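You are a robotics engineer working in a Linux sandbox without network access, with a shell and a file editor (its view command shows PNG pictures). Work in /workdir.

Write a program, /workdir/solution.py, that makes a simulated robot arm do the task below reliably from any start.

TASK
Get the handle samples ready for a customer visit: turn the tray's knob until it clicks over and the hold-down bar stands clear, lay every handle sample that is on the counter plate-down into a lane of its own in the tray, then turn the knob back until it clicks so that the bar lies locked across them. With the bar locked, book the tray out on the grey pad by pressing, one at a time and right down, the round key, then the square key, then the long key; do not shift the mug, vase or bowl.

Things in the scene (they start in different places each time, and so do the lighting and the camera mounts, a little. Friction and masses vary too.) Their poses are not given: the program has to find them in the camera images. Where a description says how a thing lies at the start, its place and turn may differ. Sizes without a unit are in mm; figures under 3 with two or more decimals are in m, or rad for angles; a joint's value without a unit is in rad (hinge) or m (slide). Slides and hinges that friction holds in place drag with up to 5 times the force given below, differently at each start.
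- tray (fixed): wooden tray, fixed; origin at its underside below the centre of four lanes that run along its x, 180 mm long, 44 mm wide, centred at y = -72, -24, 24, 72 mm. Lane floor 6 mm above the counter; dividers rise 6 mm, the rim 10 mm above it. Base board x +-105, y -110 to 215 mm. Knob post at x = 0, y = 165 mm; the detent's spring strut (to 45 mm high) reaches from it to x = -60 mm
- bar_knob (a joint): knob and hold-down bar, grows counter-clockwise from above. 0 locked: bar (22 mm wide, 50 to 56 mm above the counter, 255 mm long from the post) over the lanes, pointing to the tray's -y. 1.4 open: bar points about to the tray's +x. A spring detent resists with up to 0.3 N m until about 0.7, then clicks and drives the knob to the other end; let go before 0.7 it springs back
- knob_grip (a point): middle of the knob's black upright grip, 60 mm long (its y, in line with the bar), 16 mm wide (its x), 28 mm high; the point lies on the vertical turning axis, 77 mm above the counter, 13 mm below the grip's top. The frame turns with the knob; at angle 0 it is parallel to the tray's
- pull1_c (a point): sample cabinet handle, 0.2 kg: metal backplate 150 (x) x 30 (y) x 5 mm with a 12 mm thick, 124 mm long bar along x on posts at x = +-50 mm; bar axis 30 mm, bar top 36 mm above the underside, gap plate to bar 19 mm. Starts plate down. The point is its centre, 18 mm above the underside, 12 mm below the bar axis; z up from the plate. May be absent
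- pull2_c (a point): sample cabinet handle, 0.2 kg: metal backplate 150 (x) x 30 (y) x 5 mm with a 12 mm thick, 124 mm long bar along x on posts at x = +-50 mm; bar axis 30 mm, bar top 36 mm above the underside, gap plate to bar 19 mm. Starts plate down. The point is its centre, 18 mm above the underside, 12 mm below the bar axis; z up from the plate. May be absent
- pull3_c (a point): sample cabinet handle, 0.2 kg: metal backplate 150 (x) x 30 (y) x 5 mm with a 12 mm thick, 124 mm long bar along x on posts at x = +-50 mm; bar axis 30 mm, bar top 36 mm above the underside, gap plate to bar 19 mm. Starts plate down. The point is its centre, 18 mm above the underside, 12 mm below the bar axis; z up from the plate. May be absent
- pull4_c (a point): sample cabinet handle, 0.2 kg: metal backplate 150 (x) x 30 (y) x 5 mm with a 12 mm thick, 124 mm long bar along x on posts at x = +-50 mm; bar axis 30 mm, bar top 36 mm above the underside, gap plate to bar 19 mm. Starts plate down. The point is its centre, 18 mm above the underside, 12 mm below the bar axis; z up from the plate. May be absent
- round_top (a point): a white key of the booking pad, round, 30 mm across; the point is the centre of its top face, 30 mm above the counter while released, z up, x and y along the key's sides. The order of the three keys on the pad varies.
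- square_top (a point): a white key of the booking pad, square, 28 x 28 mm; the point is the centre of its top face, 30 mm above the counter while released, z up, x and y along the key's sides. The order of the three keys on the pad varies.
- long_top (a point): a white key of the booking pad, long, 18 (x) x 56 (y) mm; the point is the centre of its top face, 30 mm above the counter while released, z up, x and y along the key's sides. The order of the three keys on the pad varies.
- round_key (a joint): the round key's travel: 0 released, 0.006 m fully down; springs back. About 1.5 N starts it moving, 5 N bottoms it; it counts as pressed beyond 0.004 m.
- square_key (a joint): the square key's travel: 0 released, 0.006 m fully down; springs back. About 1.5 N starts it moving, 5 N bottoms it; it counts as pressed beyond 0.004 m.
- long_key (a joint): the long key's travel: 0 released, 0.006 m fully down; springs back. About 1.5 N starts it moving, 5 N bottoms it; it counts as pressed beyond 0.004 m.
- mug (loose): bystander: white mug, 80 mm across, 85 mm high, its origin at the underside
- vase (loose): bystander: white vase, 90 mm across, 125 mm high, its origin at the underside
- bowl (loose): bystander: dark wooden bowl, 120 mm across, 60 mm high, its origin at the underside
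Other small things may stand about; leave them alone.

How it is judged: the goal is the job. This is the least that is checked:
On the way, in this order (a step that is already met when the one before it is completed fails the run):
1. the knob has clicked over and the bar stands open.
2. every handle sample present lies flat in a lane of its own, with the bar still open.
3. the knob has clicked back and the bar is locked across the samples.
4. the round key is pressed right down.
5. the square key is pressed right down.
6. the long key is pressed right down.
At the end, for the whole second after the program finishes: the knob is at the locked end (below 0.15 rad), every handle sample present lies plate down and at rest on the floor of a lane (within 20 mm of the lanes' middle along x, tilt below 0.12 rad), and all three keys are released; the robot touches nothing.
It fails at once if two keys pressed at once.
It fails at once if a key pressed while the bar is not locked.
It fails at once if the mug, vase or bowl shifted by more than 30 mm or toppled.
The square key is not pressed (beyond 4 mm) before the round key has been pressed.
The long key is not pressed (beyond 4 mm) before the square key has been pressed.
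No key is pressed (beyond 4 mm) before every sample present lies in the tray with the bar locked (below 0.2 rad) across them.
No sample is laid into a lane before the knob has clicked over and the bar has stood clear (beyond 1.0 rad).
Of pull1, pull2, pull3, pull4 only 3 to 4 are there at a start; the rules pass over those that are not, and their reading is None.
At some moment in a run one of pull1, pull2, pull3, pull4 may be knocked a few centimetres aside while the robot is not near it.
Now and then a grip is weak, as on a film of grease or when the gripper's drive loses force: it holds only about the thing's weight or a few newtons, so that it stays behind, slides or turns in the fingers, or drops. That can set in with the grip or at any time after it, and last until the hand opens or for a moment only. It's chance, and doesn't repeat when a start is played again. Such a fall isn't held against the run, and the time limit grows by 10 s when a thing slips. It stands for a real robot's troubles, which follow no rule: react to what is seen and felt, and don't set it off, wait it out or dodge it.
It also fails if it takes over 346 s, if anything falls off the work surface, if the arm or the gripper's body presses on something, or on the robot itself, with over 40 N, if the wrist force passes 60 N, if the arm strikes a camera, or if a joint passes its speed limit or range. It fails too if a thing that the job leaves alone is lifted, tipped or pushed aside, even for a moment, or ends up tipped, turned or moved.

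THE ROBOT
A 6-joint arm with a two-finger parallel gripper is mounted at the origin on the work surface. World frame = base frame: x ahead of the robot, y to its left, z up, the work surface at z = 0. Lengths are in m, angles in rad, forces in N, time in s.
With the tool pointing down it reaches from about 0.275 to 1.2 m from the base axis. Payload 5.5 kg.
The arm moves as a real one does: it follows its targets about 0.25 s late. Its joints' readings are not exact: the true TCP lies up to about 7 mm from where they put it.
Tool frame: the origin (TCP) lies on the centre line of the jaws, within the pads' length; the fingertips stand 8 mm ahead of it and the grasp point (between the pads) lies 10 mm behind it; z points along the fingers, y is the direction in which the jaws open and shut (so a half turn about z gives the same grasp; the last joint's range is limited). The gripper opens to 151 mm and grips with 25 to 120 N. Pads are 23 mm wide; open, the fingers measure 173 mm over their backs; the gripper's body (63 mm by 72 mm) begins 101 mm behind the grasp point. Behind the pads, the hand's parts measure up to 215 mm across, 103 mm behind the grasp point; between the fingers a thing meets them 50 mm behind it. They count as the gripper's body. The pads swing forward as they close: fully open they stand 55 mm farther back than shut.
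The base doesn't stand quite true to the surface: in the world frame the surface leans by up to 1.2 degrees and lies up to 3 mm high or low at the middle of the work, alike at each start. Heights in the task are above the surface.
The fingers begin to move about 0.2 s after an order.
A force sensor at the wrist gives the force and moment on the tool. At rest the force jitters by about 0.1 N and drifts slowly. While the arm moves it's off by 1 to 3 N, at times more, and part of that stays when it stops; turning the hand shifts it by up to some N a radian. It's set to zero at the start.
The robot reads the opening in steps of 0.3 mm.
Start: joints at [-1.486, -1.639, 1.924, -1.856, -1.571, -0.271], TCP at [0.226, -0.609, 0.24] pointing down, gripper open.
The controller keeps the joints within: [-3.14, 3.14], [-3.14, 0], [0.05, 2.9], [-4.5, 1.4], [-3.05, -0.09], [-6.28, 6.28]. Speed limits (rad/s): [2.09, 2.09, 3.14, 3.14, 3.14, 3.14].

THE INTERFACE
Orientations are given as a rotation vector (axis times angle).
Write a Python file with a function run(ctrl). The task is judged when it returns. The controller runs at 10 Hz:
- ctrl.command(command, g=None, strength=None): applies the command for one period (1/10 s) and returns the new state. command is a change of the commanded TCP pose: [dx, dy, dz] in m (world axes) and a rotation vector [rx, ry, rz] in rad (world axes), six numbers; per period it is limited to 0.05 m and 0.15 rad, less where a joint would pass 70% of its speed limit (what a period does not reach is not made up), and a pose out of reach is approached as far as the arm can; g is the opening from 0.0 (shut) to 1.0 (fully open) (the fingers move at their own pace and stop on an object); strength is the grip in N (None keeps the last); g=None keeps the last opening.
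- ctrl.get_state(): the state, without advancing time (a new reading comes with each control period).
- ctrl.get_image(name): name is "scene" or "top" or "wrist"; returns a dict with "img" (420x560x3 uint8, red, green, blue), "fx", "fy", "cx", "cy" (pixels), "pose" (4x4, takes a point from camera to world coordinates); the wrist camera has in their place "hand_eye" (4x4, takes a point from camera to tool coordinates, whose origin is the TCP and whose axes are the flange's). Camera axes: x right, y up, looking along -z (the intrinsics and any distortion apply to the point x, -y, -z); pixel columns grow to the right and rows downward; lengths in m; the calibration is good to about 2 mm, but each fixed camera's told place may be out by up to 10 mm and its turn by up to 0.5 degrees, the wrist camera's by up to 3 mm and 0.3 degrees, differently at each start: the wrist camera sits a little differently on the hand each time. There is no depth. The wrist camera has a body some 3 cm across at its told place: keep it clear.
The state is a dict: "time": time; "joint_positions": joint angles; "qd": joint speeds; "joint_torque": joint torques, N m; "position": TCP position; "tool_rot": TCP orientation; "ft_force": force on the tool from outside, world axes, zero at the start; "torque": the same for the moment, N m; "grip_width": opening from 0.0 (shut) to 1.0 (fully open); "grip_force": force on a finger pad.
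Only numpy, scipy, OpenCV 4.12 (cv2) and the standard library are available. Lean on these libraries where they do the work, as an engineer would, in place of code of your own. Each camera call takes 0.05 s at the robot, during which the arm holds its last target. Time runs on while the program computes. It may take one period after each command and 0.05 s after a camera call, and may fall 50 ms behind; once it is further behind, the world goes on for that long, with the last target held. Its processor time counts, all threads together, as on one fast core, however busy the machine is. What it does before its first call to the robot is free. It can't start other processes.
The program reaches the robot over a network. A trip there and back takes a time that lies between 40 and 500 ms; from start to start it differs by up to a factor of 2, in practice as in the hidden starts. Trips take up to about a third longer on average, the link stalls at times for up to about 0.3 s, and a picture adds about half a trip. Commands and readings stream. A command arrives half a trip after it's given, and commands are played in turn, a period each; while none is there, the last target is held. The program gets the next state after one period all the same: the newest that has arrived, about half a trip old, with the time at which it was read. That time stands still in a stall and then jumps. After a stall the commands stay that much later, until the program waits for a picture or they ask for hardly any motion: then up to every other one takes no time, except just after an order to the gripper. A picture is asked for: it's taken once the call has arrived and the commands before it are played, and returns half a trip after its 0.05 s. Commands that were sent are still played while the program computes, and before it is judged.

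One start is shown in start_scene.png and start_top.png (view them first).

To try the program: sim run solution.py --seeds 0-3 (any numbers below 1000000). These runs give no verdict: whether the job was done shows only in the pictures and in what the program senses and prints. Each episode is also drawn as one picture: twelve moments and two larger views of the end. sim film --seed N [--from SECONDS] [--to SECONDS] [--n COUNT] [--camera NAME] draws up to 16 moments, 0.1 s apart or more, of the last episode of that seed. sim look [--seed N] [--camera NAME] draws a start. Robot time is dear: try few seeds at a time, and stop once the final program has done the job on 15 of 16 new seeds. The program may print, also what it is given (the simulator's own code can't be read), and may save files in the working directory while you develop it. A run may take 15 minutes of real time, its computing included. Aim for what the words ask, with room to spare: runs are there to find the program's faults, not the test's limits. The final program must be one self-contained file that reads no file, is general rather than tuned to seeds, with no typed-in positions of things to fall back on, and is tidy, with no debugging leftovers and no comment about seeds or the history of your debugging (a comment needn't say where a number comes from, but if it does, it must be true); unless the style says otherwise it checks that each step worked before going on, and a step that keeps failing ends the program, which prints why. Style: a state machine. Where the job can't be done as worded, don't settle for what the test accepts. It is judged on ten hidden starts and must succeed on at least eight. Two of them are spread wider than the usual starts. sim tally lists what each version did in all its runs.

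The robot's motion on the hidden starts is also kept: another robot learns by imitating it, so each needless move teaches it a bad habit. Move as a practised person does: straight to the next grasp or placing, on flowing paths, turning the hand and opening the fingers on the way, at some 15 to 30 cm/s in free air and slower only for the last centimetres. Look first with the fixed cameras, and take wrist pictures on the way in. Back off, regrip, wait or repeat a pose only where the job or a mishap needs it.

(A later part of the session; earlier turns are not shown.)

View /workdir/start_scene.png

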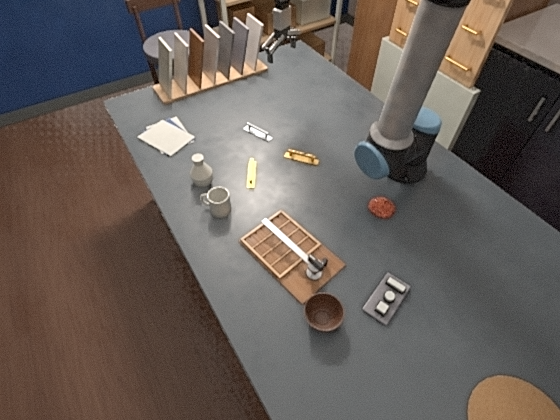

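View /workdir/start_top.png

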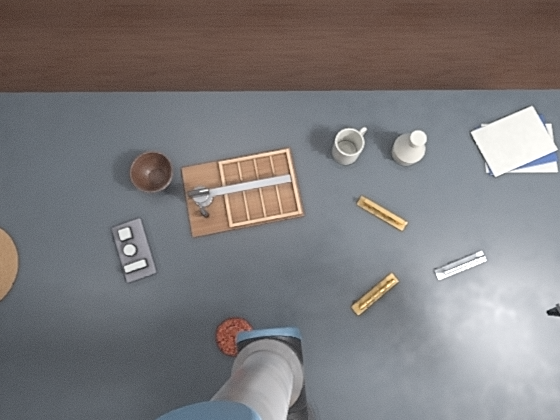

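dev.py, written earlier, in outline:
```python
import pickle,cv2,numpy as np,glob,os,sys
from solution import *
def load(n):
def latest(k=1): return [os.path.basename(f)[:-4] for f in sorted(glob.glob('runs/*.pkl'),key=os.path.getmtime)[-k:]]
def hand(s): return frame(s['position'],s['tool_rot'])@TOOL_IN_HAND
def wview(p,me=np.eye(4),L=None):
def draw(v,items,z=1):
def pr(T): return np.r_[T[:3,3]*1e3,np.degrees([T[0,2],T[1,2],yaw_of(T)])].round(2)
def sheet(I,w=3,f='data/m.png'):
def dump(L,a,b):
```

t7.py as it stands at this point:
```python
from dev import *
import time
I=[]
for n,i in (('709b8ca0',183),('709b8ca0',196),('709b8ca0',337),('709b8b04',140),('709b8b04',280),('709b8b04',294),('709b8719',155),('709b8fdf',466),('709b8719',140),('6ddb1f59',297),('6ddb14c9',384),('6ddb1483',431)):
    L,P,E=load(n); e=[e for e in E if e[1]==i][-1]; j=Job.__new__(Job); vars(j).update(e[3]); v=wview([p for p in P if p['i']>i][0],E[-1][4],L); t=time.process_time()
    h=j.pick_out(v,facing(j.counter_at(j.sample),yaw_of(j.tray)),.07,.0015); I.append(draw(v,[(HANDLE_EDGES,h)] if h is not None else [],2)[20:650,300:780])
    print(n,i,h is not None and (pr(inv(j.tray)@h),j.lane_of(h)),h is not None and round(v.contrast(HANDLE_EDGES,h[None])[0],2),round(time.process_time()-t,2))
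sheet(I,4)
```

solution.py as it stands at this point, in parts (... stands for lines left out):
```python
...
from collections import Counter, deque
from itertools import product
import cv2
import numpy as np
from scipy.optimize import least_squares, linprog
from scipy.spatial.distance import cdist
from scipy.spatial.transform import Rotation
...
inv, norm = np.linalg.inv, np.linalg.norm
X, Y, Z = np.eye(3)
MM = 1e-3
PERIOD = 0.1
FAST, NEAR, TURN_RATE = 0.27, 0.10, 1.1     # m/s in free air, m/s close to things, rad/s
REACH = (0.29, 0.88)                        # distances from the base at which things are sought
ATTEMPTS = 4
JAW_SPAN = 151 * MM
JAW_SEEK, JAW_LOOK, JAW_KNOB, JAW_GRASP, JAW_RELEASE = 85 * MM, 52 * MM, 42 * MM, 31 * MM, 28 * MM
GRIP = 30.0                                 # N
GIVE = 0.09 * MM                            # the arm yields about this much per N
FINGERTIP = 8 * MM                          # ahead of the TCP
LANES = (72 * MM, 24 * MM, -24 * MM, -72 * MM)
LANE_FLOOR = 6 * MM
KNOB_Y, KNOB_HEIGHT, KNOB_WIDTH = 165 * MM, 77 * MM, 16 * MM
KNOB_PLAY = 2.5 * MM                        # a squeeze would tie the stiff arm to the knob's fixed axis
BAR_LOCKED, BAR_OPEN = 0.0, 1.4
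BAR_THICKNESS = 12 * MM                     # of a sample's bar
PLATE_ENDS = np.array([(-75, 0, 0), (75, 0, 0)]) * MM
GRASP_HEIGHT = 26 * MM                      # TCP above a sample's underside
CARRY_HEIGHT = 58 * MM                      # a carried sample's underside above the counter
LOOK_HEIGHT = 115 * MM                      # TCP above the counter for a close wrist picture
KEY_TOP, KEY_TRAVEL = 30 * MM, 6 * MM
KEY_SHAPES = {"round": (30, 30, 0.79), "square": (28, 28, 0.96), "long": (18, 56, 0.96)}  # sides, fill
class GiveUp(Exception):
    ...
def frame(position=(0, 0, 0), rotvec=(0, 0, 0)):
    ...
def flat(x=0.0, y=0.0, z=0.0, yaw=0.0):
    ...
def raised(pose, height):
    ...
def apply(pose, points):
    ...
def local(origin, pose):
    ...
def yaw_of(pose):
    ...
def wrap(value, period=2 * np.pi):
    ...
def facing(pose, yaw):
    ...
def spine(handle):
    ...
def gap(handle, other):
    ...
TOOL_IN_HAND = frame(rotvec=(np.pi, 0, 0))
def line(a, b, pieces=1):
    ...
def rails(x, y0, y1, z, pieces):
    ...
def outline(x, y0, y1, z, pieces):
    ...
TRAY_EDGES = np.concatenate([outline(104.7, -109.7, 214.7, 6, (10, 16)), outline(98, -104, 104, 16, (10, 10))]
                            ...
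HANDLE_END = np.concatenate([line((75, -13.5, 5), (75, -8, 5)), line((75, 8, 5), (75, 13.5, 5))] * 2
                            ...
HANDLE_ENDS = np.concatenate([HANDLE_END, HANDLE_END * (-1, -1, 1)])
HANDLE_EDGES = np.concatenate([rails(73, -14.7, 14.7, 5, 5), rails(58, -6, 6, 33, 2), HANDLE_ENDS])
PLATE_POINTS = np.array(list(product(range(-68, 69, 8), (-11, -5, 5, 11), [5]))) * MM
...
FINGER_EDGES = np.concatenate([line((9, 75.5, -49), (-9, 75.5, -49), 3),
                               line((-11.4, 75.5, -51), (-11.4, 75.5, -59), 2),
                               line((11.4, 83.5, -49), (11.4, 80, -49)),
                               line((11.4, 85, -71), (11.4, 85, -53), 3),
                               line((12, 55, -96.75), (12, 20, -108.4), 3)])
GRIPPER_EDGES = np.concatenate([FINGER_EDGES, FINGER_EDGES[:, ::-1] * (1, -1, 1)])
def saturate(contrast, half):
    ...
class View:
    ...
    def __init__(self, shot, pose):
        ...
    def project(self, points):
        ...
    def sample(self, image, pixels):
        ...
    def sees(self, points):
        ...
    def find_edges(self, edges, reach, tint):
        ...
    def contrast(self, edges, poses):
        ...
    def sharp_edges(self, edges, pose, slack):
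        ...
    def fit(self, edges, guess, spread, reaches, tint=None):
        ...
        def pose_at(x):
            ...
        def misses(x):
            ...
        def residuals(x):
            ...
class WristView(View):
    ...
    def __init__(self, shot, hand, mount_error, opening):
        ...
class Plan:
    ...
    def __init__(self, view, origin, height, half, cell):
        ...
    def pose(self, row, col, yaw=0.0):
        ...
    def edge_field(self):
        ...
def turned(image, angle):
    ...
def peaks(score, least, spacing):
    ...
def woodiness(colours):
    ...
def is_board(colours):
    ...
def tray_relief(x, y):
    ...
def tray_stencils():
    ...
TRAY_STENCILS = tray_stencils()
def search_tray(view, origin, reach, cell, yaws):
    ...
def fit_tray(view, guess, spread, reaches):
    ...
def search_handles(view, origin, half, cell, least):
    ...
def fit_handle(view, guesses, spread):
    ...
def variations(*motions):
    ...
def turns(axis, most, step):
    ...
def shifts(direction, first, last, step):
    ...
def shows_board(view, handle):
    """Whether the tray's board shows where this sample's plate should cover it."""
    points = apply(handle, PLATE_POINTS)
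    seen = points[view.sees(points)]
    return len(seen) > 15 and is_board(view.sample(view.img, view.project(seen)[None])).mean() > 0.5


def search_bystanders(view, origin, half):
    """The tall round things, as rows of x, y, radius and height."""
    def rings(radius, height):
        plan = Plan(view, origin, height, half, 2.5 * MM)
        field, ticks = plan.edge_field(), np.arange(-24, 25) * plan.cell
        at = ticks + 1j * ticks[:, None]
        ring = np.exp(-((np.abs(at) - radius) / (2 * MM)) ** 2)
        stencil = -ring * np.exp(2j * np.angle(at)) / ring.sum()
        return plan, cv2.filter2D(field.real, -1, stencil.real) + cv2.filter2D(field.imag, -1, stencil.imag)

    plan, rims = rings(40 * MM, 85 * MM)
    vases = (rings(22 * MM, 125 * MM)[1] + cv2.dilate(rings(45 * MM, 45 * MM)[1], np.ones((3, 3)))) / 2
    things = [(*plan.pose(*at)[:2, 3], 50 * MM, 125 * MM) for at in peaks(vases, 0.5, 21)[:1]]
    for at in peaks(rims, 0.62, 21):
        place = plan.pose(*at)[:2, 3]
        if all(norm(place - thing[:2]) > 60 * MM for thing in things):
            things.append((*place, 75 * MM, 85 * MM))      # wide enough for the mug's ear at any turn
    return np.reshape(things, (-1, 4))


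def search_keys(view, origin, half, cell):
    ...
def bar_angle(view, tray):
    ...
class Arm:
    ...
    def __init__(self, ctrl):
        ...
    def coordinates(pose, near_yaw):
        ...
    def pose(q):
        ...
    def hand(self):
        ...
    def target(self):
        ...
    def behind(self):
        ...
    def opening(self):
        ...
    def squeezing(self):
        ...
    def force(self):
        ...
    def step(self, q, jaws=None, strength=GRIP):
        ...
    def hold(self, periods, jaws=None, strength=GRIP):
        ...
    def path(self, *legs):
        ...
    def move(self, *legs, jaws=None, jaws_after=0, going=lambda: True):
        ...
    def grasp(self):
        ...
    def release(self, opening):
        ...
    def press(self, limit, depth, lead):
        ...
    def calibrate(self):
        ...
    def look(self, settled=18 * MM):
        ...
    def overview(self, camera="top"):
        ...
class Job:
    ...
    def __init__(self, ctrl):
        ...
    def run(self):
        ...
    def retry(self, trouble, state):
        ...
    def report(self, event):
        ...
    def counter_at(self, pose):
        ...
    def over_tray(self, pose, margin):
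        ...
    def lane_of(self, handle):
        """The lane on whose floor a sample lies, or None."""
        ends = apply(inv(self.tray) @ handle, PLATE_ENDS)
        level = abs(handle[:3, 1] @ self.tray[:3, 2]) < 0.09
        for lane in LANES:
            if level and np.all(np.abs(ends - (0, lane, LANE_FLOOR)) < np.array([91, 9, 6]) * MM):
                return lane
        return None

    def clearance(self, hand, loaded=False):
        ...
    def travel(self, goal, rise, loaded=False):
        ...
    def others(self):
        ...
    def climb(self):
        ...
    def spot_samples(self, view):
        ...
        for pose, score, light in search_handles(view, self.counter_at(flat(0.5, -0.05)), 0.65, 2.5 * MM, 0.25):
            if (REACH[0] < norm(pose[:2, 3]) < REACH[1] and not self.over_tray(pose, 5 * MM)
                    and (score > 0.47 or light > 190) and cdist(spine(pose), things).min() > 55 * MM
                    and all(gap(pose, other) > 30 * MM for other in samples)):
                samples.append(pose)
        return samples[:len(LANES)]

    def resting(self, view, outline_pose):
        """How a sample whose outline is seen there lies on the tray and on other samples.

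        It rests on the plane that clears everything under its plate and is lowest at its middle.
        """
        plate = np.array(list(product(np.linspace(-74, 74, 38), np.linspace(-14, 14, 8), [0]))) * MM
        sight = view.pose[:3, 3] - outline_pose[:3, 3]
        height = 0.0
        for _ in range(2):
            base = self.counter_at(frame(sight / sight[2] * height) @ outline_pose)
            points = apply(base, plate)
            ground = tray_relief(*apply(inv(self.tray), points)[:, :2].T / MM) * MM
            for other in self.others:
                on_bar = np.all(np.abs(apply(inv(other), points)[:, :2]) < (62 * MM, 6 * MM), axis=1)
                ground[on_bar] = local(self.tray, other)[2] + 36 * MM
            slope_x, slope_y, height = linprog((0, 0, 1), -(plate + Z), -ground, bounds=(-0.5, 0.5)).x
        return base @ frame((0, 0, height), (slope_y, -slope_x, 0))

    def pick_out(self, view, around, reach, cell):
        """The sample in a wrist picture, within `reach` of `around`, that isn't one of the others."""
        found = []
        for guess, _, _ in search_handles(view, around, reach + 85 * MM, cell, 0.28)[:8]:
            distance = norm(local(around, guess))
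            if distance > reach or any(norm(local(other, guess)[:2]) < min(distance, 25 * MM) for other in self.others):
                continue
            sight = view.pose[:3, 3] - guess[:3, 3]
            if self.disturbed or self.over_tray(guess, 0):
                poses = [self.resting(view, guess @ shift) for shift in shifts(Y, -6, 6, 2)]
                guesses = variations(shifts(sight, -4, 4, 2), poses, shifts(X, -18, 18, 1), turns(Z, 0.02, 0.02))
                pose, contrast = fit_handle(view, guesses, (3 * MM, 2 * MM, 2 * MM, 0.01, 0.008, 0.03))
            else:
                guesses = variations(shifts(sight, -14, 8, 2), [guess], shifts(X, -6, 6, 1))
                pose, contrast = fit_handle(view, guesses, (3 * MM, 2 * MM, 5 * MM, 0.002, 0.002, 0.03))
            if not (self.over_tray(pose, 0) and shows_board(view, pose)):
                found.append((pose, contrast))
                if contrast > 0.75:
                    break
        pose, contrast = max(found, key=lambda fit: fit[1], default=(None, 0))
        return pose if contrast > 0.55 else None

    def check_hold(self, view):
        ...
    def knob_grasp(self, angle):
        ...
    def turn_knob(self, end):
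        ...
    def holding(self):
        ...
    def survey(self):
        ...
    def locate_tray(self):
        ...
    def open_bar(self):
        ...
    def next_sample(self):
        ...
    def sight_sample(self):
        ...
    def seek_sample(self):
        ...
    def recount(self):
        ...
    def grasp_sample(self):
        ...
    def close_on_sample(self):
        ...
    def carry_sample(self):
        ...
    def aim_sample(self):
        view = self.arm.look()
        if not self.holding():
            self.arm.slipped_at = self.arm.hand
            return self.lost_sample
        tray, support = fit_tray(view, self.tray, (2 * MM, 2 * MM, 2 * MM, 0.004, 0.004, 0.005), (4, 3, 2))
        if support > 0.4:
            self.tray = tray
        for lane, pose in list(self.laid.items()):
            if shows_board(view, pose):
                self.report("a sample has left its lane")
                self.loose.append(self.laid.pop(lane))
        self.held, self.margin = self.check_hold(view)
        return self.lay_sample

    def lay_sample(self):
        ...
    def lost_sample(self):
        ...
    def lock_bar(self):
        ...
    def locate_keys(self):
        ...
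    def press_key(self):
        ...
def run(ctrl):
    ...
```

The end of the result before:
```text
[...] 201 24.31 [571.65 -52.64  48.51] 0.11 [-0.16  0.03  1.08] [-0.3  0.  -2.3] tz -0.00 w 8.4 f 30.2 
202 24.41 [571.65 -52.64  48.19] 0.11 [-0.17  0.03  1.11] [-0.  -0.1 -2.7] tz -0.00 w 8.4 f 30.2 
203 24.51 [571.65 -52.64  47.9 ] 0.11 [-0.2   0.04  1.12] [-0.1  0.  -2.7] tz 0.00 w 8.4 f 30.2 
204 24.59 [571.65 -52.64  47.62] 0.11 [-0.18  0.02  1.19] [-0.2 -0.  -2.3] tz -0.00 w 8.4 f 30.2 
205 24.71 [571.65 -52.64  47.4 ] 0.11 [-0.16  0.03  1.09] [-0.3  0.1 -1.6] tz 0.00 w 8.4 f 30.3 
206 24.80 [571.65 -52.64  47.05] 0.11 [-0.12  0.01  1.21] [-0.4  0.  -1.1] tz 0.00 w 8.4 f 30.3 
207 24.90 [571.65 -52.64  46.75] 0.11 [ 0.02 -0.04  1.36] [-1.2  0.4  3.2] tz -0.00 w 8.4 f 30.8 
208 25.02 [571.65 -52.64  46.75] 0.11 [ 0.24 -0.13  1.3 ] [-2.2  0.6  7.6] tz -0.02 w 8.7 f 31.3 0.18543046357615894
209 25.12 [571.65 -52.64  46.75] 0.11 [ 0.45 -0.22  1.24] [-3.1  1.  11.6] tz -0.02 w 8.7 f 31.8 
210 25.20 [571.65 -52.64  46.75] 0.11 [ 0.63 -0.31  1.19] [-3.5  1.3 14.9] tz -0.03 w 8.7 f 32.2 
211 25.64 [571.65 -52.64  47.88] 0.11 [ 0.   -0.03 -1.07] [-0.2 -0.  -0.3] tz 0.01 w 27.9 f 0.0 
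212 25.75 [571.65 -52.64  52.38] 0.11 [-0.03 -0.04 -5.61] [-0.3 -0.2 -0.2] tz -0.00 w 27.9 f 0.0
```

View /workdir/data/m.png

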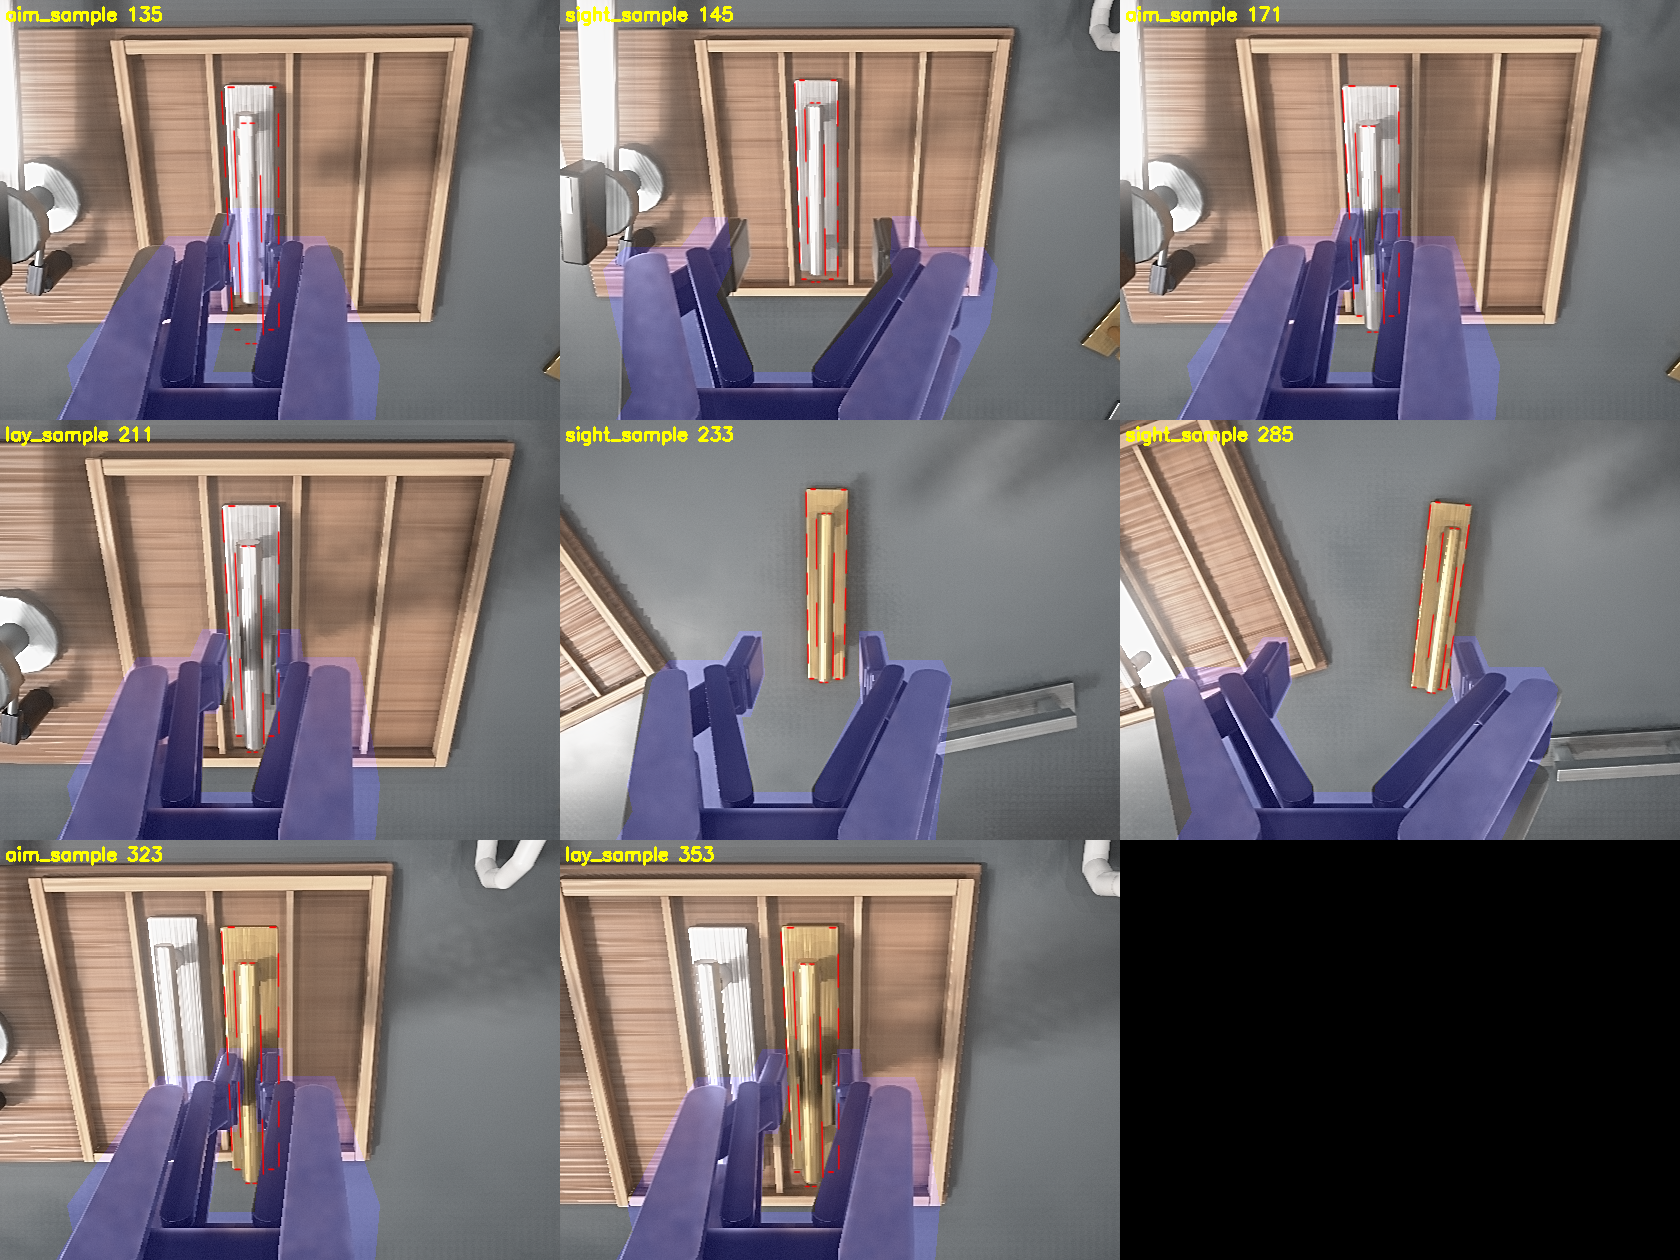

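```bash
cd /workdir && sim film --seed 9 --camera scene --from 40 --to 55 --n 16
```

```text
picture: /workdir/pics/part_0_9.png
```

View /workdir/pics/part_0_9.png

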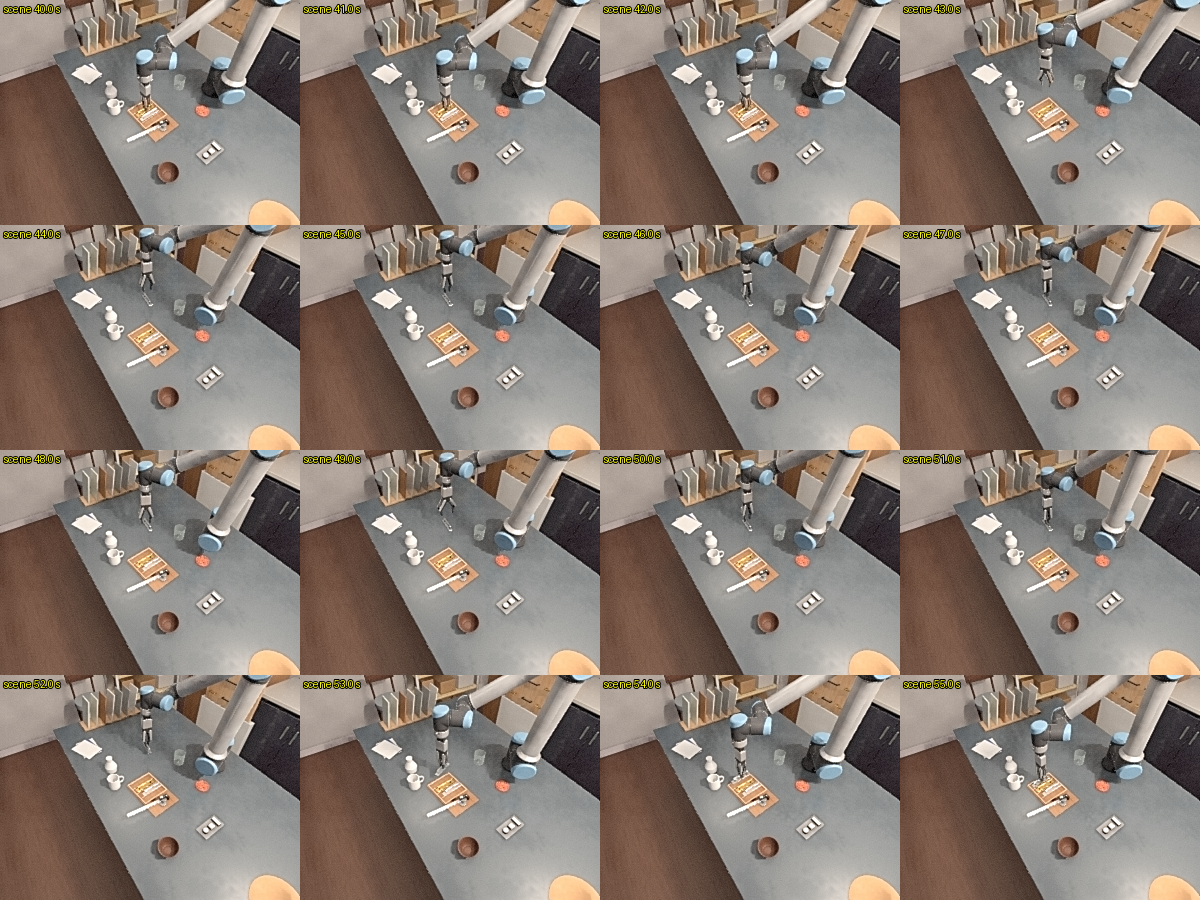

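```bash
cd /workdir && sim film --seed 10 --camera top --from 0 --to 45 --n 16
cat > t10.py <<'E'
from dev import *
import time
for n in latest(12):
    L,P,E=load(n); me=E[-1][4]
    for k,e in enumerate(E[:-1]):
        if e[0]!='aim_sample' or not e[3].get('laid'): continue
        ps=[p for p in P if e[1]<=p['i']<=E[k+1][1] and p['tag']==e[0]]
        if not ps: continue
        v=wview(ps[-1],me,L); tray=E[k+1][3]['tray']; o=[]
        for lane,pose in e[3]['laid'].items():
            t=time.process_time()
            g=variations([tray@flat(0,lane,.006)],shifts(X,-15,15,2),shifts(Y,-6,6,2),turns(Z,.08,.02))
            p,c=fit_handle(v,g,(.002,.002,.001,.002,.002,.02)); 
            p2,c2=fit_handle(v,variations([pose],shifts(X,-2,2,2),shifts(Y,-2,2,1)),(.002,.002,.001,.002,.002,.01))
            o.append('d%3d %s c%.2f | c%.2f'%(abs(lane-e[3]['lane'])*1e3,(pr(inv(tray@flat(0,lane,.006))@p)[[0,1,5]]).round(1),c,c2))
        print(n,e[1],'   '.join(o),round(time.process_time()-t,2))
E
OMP_NUM_THREADS=1 python t10.py
```

View /workdir/pics/part_1_10.png

```text
picture: /workdir/pics/part_1_10.png
709b8ca0 333 d 48 [15.3  0.4  0.1] c0.72 | c0.64 0.04
709b8fdf 332 d 48 [14.6 -0.7  0.4] c0.77 | c0.62 0.04
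709b8fdf 505 d 96 [15.3 -6.7 -0.4] c0.64 | c0.64   d 48 [ 1.7  0.2 -0.3] c0.69 | c0.68 0.03
709b8fdf 632 d144 [-0.8 -0.6  0.2] c0.72 | c0.71   d 96 [ 1.3  1.5 -0.3] c0.55 | c0.55   d 48 [15.1  7.2 -0. ] c0.59 | c0.50 0.03
709b8719 338 d 48 [15.1 -0.  -0.2] c0.63 | c0.52 0.03
709b8719 482 d 96 [14.9 -6.1 -0.7] c0.63 | c0.62   d 48 [15.  -0.1  0.4] c0.65 | c0.67 0.03
709b8719 579 d144 [-5.1 -0.8 -0.2] c0.58 | c0.63   d 96 [ 0.8 -0.4  0.1] c0.56 | c0.55   d 48 [ 0.4  0.6 -0.2] c0.71 | c0.71 0.03
709b8b04 335 d 48 [15.2  1.7 -0.3] c0.80 | c0.78 0.04
709b8b04 486 d 96 [-1.3  3.9 -1.5] c0.68 | c0.60   d 48 [ 7.8 -6.2 -0.4] c0.64 | c0.40 0.04
709b8b04 594 d144 [ 1.2 -7.3 -0.2] c0.67 | c0.69   d 96 [ 7.2 -5.5 -0.1] c0.65 | c0.53   d 48 [15.2  0.6  0. ] c0.81 | c0.68 0.03
7482f586 373 d 48 [15.6  0.1 -0.3] c0.76 | c0.71   d 96 [-6.1  5.9  0. ] c0.55 | c0.52 0.04
7482f586 469 d 48 [15.   0.6 -0.3] c0.68 | c0.63   d 96 [-7.1  4.2 -1.4] c0.51 | c0.53   d 48 [ 6.6  4.9 -0.7] c0.64 | c0.62 0.04
7483165a 320 d 48 [15.3  0.2 -0. ] c0.80 | c0.71 0.03
7483165a 461 d 96 [-15.4   6.4   0.4] c0.59 | c0.30   d 48 [15.3  0.2  0. ] c0.81 | c0.73 0.04
74831e64 214 d 48 [15.2  0.4 -3.1] c0.81 | c0.80 0.03
74831e64 291 d 48 [16.1 -0.6 -3.4] c0.66 | c0.66   d 96 [-4.2 -0.4 -4. ] c0.53 | c0.49 0.03
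74831e64 408 d 96 [-0.2  2.4 -3.2] c0.60 | c0.64   d144 [-4.5  1.9 -3.9] c0.71 | c0.62   d 48 [15.   1.4 -0.8] c0.74 | c0.72 0.03
748327e2 332 d 48 [14.8 -1.9  1. ] c0.76 | c0.71 0.03
748327e2 436 d 96 [-1.  -1.3 -0. ] c0.64 | c0.57   d 48 [ 1.4  0.3 -0.2] c0.80 | c0.80 0.03
748327e2 534 d 96 [-1.7 -1.  -0.4] c0.67 | c0.70   d 48 [ 0.8  1.  -0.4] c0.80 | c0.80   d 48 [-12.5  -0.1  -1. ] c0.64 | c0.70 0.03
```

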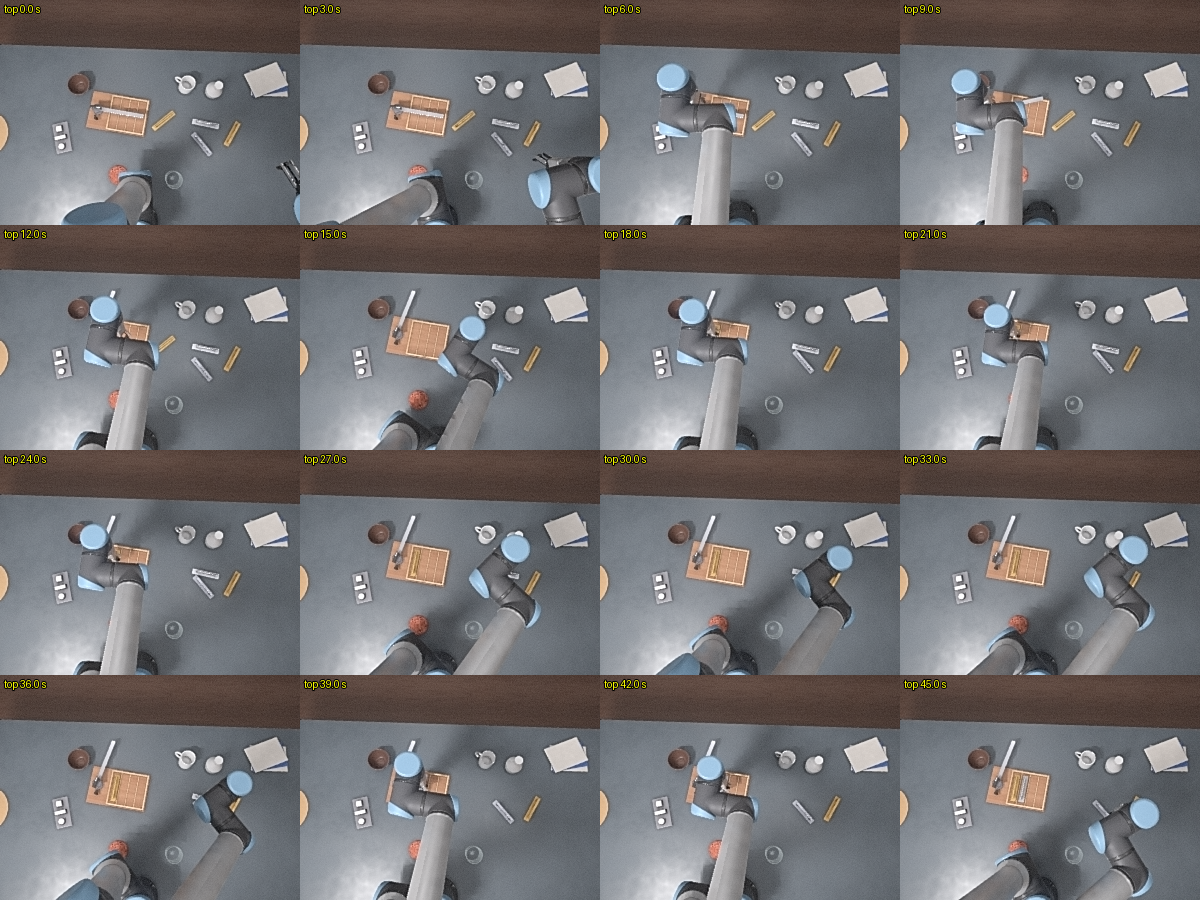

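```bash
cd /workdir && sim film --seed 10 --camera top --from 15 --to 18 --n 16 && python - <<'E'
import cv2,numpy as np,glob,os
f=max(glob.glob('pics/part_*_10.png'),key=os.path.getmtime); a=cv2.imread(f)
I=[cv2.resize(a[r*225+105:r*225+170,c*300+170:c*300+250],None,fx=4,fy=4,interpolation=cv2.INTER_CUBIC) for r in range(4) for c in range(4)]
cv2.imwrite('data/m.png',np.vstack([np.hstack(I[i:i+4]) for i in range(0,16,4)]))
E
```

View /workdir/data/m.png

```text
picture: /workdir/pics/part_2_10.png
```

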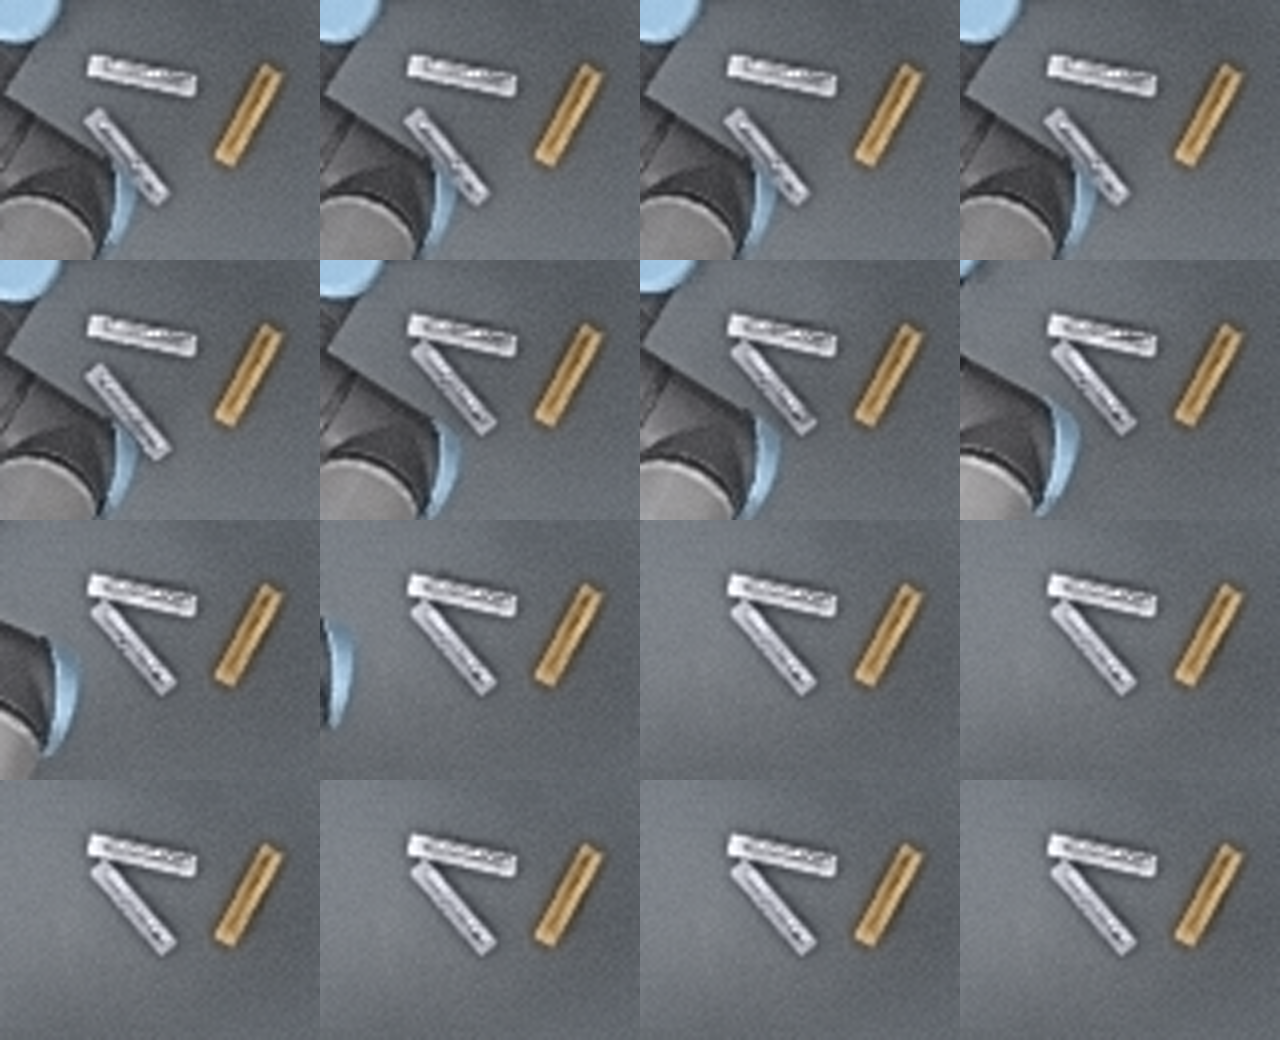

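```bash
cd /workdir && python - <<'E'
s=open('solution.py').read()
def rep(a,b):
    global s
    assert s.count(a)==1,(a,s.count(a)); s=s.replace(a,b)
rep('''    def resting(self, view, outline_pose):
        """How a sample whose outline is seen there lies on the tray and on other samples.
''','''    def resting(self, view, seen):
        """How a sample that appears at `seen` lies on the tray and on other samples.
''')
rep('''        sight = view.pose[:3, 3] - outline_pose[:3, 3]
        height = 0.0
        for _ in range(2):
            base = self.counter_at(frame(sight / sight[2] * height) @ outline_pose)
''','''        sight = view.pose[:3, 3] - seen[:3, 3]
        height = start = local(self.tray, seen)[2]
        for _ in range(2):
            base = self.counter_at(frame(sight / sight[2] * (height - start)) @ seen)
''')
rep('''            sight = view.pose[:3, 3] - guess[:3, 3]
            if self.disturbed or self.over_tray(guess, 0):
                poses = [self.resting(view, guess @ shift) for shift in shifts(Y, -6, 6, 2)]
                guesses = variations(shifts(sight, -4, 4, 2), poses, shifts(X, -18, 18, 1), turns(Z, 0.02, 0.02))
                pose, contrast = fit_handle(view, guesses, (3 * MM, 2 * MM, 2 * MM, 0.01, 0.008, 0.03))
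''','''            sight, pose = view.pose[:3, 3] - guess[:3, 3], guess
            if self.disturbed or self.over_tray(guess, 0):
                for slack in (18, 2):
                    poses = [self.resting(view, pose @ shift) for shift in shifts(Y, -6, 6, 2) + shifts(X, -4, 4, 8)]
                    guesses = variations(shifts(sight, -4, 4, 2), poses, shifts(X, -slack, slack, 1),
                                         turns(Z, 0.02, 0.02))
                    pose, contrast = fit_handle(view, guesses, (3 * MM, 2 * MM, 2 * MM, 0.01, 0.008, 0.03))
''')
rep("level = abs(handle[:3, 1] @ self.tray[:3, 2]) < 0.09","level = norm(np.cross(handle[:3, 2], self.tray[:3, 2])) < 0.05")
rep('''def search_bystanders(''','''def still_lies(view, handle):
    """Whether a sample still shows where it was laid."""
    guesses = variations([handle], shifts(X, -2, 2, 2), shifts(Y, -2, 2, 1))
    _, contrast = fit_handle(view, guesses, (2 * MM, 2 * MM, MM, 0.002, 0.002, 0.01))
    return contrast > 0.43 and not shows_board(view, handle)


def search_bystanders(''')
rep('''            if shows_board(view, pose):
                self.report("a sample has left its lane")
''','''            if not still_lies(view, pose):
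                self.report("a sample seems to have moved in its lane")
''')
open('solution.py','w').write(s)
E
cat > t7.py <<'E'
from dev import *
import time
I=[]
C=[('709b8ca0',183),('709b8ca0',196),('709b8ca0',337),('709b8b04',140),('709b8b04',280),('709b8b04',294),('709b8719',155),('709b8fdf',466),('709b8719',140),('6ddb1f59',297),('6ddb14c9',384),('6ddb1483',431)]
C+=[('7482f586',i) for i in (138,147,283,295,379,388)]+[('74831e64',i) for i in (145,217,295,333)]+[('7483165a',i) for i in (136,269)]+[('748327e2',i) for i in (196,441,452)]
for n,i in C:
    L,P,E=load(n); e=[e for e in E if e[1]==i][-1]; j=Job.__new__(Job); vars(j).update(e[3]); v=wview([p for p in P if p['i']>i][0],E[-1][4],L); t=time.process_time()
    h=j.pick_out(v,facing(j.counter_at(j.sample),yaw_of(j.tray)),.07,.0015); I.append(draw(v,[(HANDLE_EDGES,h)] if h is not None else [],2)[20:650,300:780])
    print(n,i,h is not None and (pr(inv(j.tray)@h),j.lane_of(h)),h is not None and round(v.contrast(HANDLE_EDGES,h[None])[0],2),round(time.process_time()-t,2))
sheet(I[12:24],4)
E
OMP_NUM_THREADS=1 python t7.py
```

View /workdir/data/m.png

```text
709b8ca0 183 (array([ 45.47, -31.34,  11.59,  -2.19,  -0.1 ,  11.76]), None) 0.75 0.24
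709b8ca0 196 (array([ 45.72, -32.32,  12.55,  -2.01,   0.03,  11.9 ]), None) 0.82 0.21
709b8ca0 337 (array([-2.02, 10.23,  8.83, -0.23, 14.05, -0.18]), None) 0.65 0.47
709b8b04 140 (array([-109.16,    5.65,   12.42,  -11.88,    1.09,  138.67]), None) 0.67 0.5
709b8b04 280 (array([ -51.75, -101.77,   15.87,   -0.4 ,   -0.2 ,   28.01]), None) 0.68 0.21
709b8b04 294 (array([ -51.81, -102.18,   14.5 ,   -0.35,   -0.35,   28.26]), None) 0.84 0.22
709b8719 155 (array([-10.87, -81.4 ,  12.4 ,   0.57,   4.66,  38.05]), None) 0.84 0.2
709b8fdf 466 (array([ -17.72, -153.67,   -2.3 ,    0.17,    0.12,   15.34]), None) 0.82 0.21
709b8719 140 (array([-11.39, -81.66,  10.03,  -0.11,   4.49,  38.23]), None) 0.65 0.21
6ddb1f59 297 (array([ 0.58, 24.13,  3.88,  0.37, -0.17, -0.06]), 0.024) 0.73 0.21
6ddb14c9 384 (array([ -2.25, -15.81,   4.83,  -0.33,   0.2 ,  -0.14]), -0.024) 0.73 0.23
6ddb1483 431 (array([13.59, 24.42,  4.76, -0.16, -0.15, -0.39]), 0.024) 0.89 0.22
7482f586 138 (array([16.19, 28.44,  9.26, -3.95, -0.53,  9.91]), None) 0.71 0.53
7482f586 147 (array([15.19, 27.9 ,  8.3 , -2.2 , -0.27, 10.  ]), None) 0.81 0.22
7482f586 283 (array([ -6.42, -68.09,   4.8 ,  -0.25,  -0.22,  -1.59]), -0.07200000000000001) 0.73 0.67
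7482f586 295 (array([ -6.55, -68.61,   4.1 ,  -0.12,  -0.42,  -1.43]), -0.07200000000000001) 0.75 0.37
7482f586 379 (array([ 16.16, -31.18,  10.49,  -3.84,  -0.22,   0.49]), None) 0.62 0.21
7482f586 388 (array([  6.97, -19.47,   4.89,  -0.34,   0.66,  -1.2 ]), -0.024) 0.83 0.35
74831e64 145 (array([ -0.52,  25.12,   3.69,  -0.04,   0.5 , 176.73]), 0.024) 0.78 0.2
74831e64 217 (array([ -4.57,  72.72,   5.1 ,  -0.52,   0.08, 176.07]), 0.07200000000000001) 0.91 0.21
74831e64 295 (array([ -1.67, -23.27,   3.19,  -0.44,   0.07,  -1.76]), -0.024) 0.87 0.22
74831e64 333 (array([ -1.43, -23.71,   3.31,  -0.4 ,   0.34,  -1.  ]), -0.024) 0.87 0.23
7483165a 136 (array([-2.23, 24.58,  5.96,  0.62, -0.65, -0.41]), 0.024) 0.84 0.2
7483165a 269 (array([ -80.44, -212.1 ,   -3.03,    0.18,    0.36,  157.31]), None) 0.79 0.2
748327e2 196 (array([-1.99, 70.41,  3.9 , -0.01, -0.7 ,  0.84]), 0.07200000000000001) 0.82 0.21
748327e2 441 (array([-11.83, -72.94,   6.03,  -0.35,  -0.19,  -0.87]), -0.07200000000000001) 0.75 0.2
748327e2 452 (array([-11.92, -73.81,   6.12,  -0.55,   0.45,  -1.13]), -0.07200000000000001) 0.8 0.22
```

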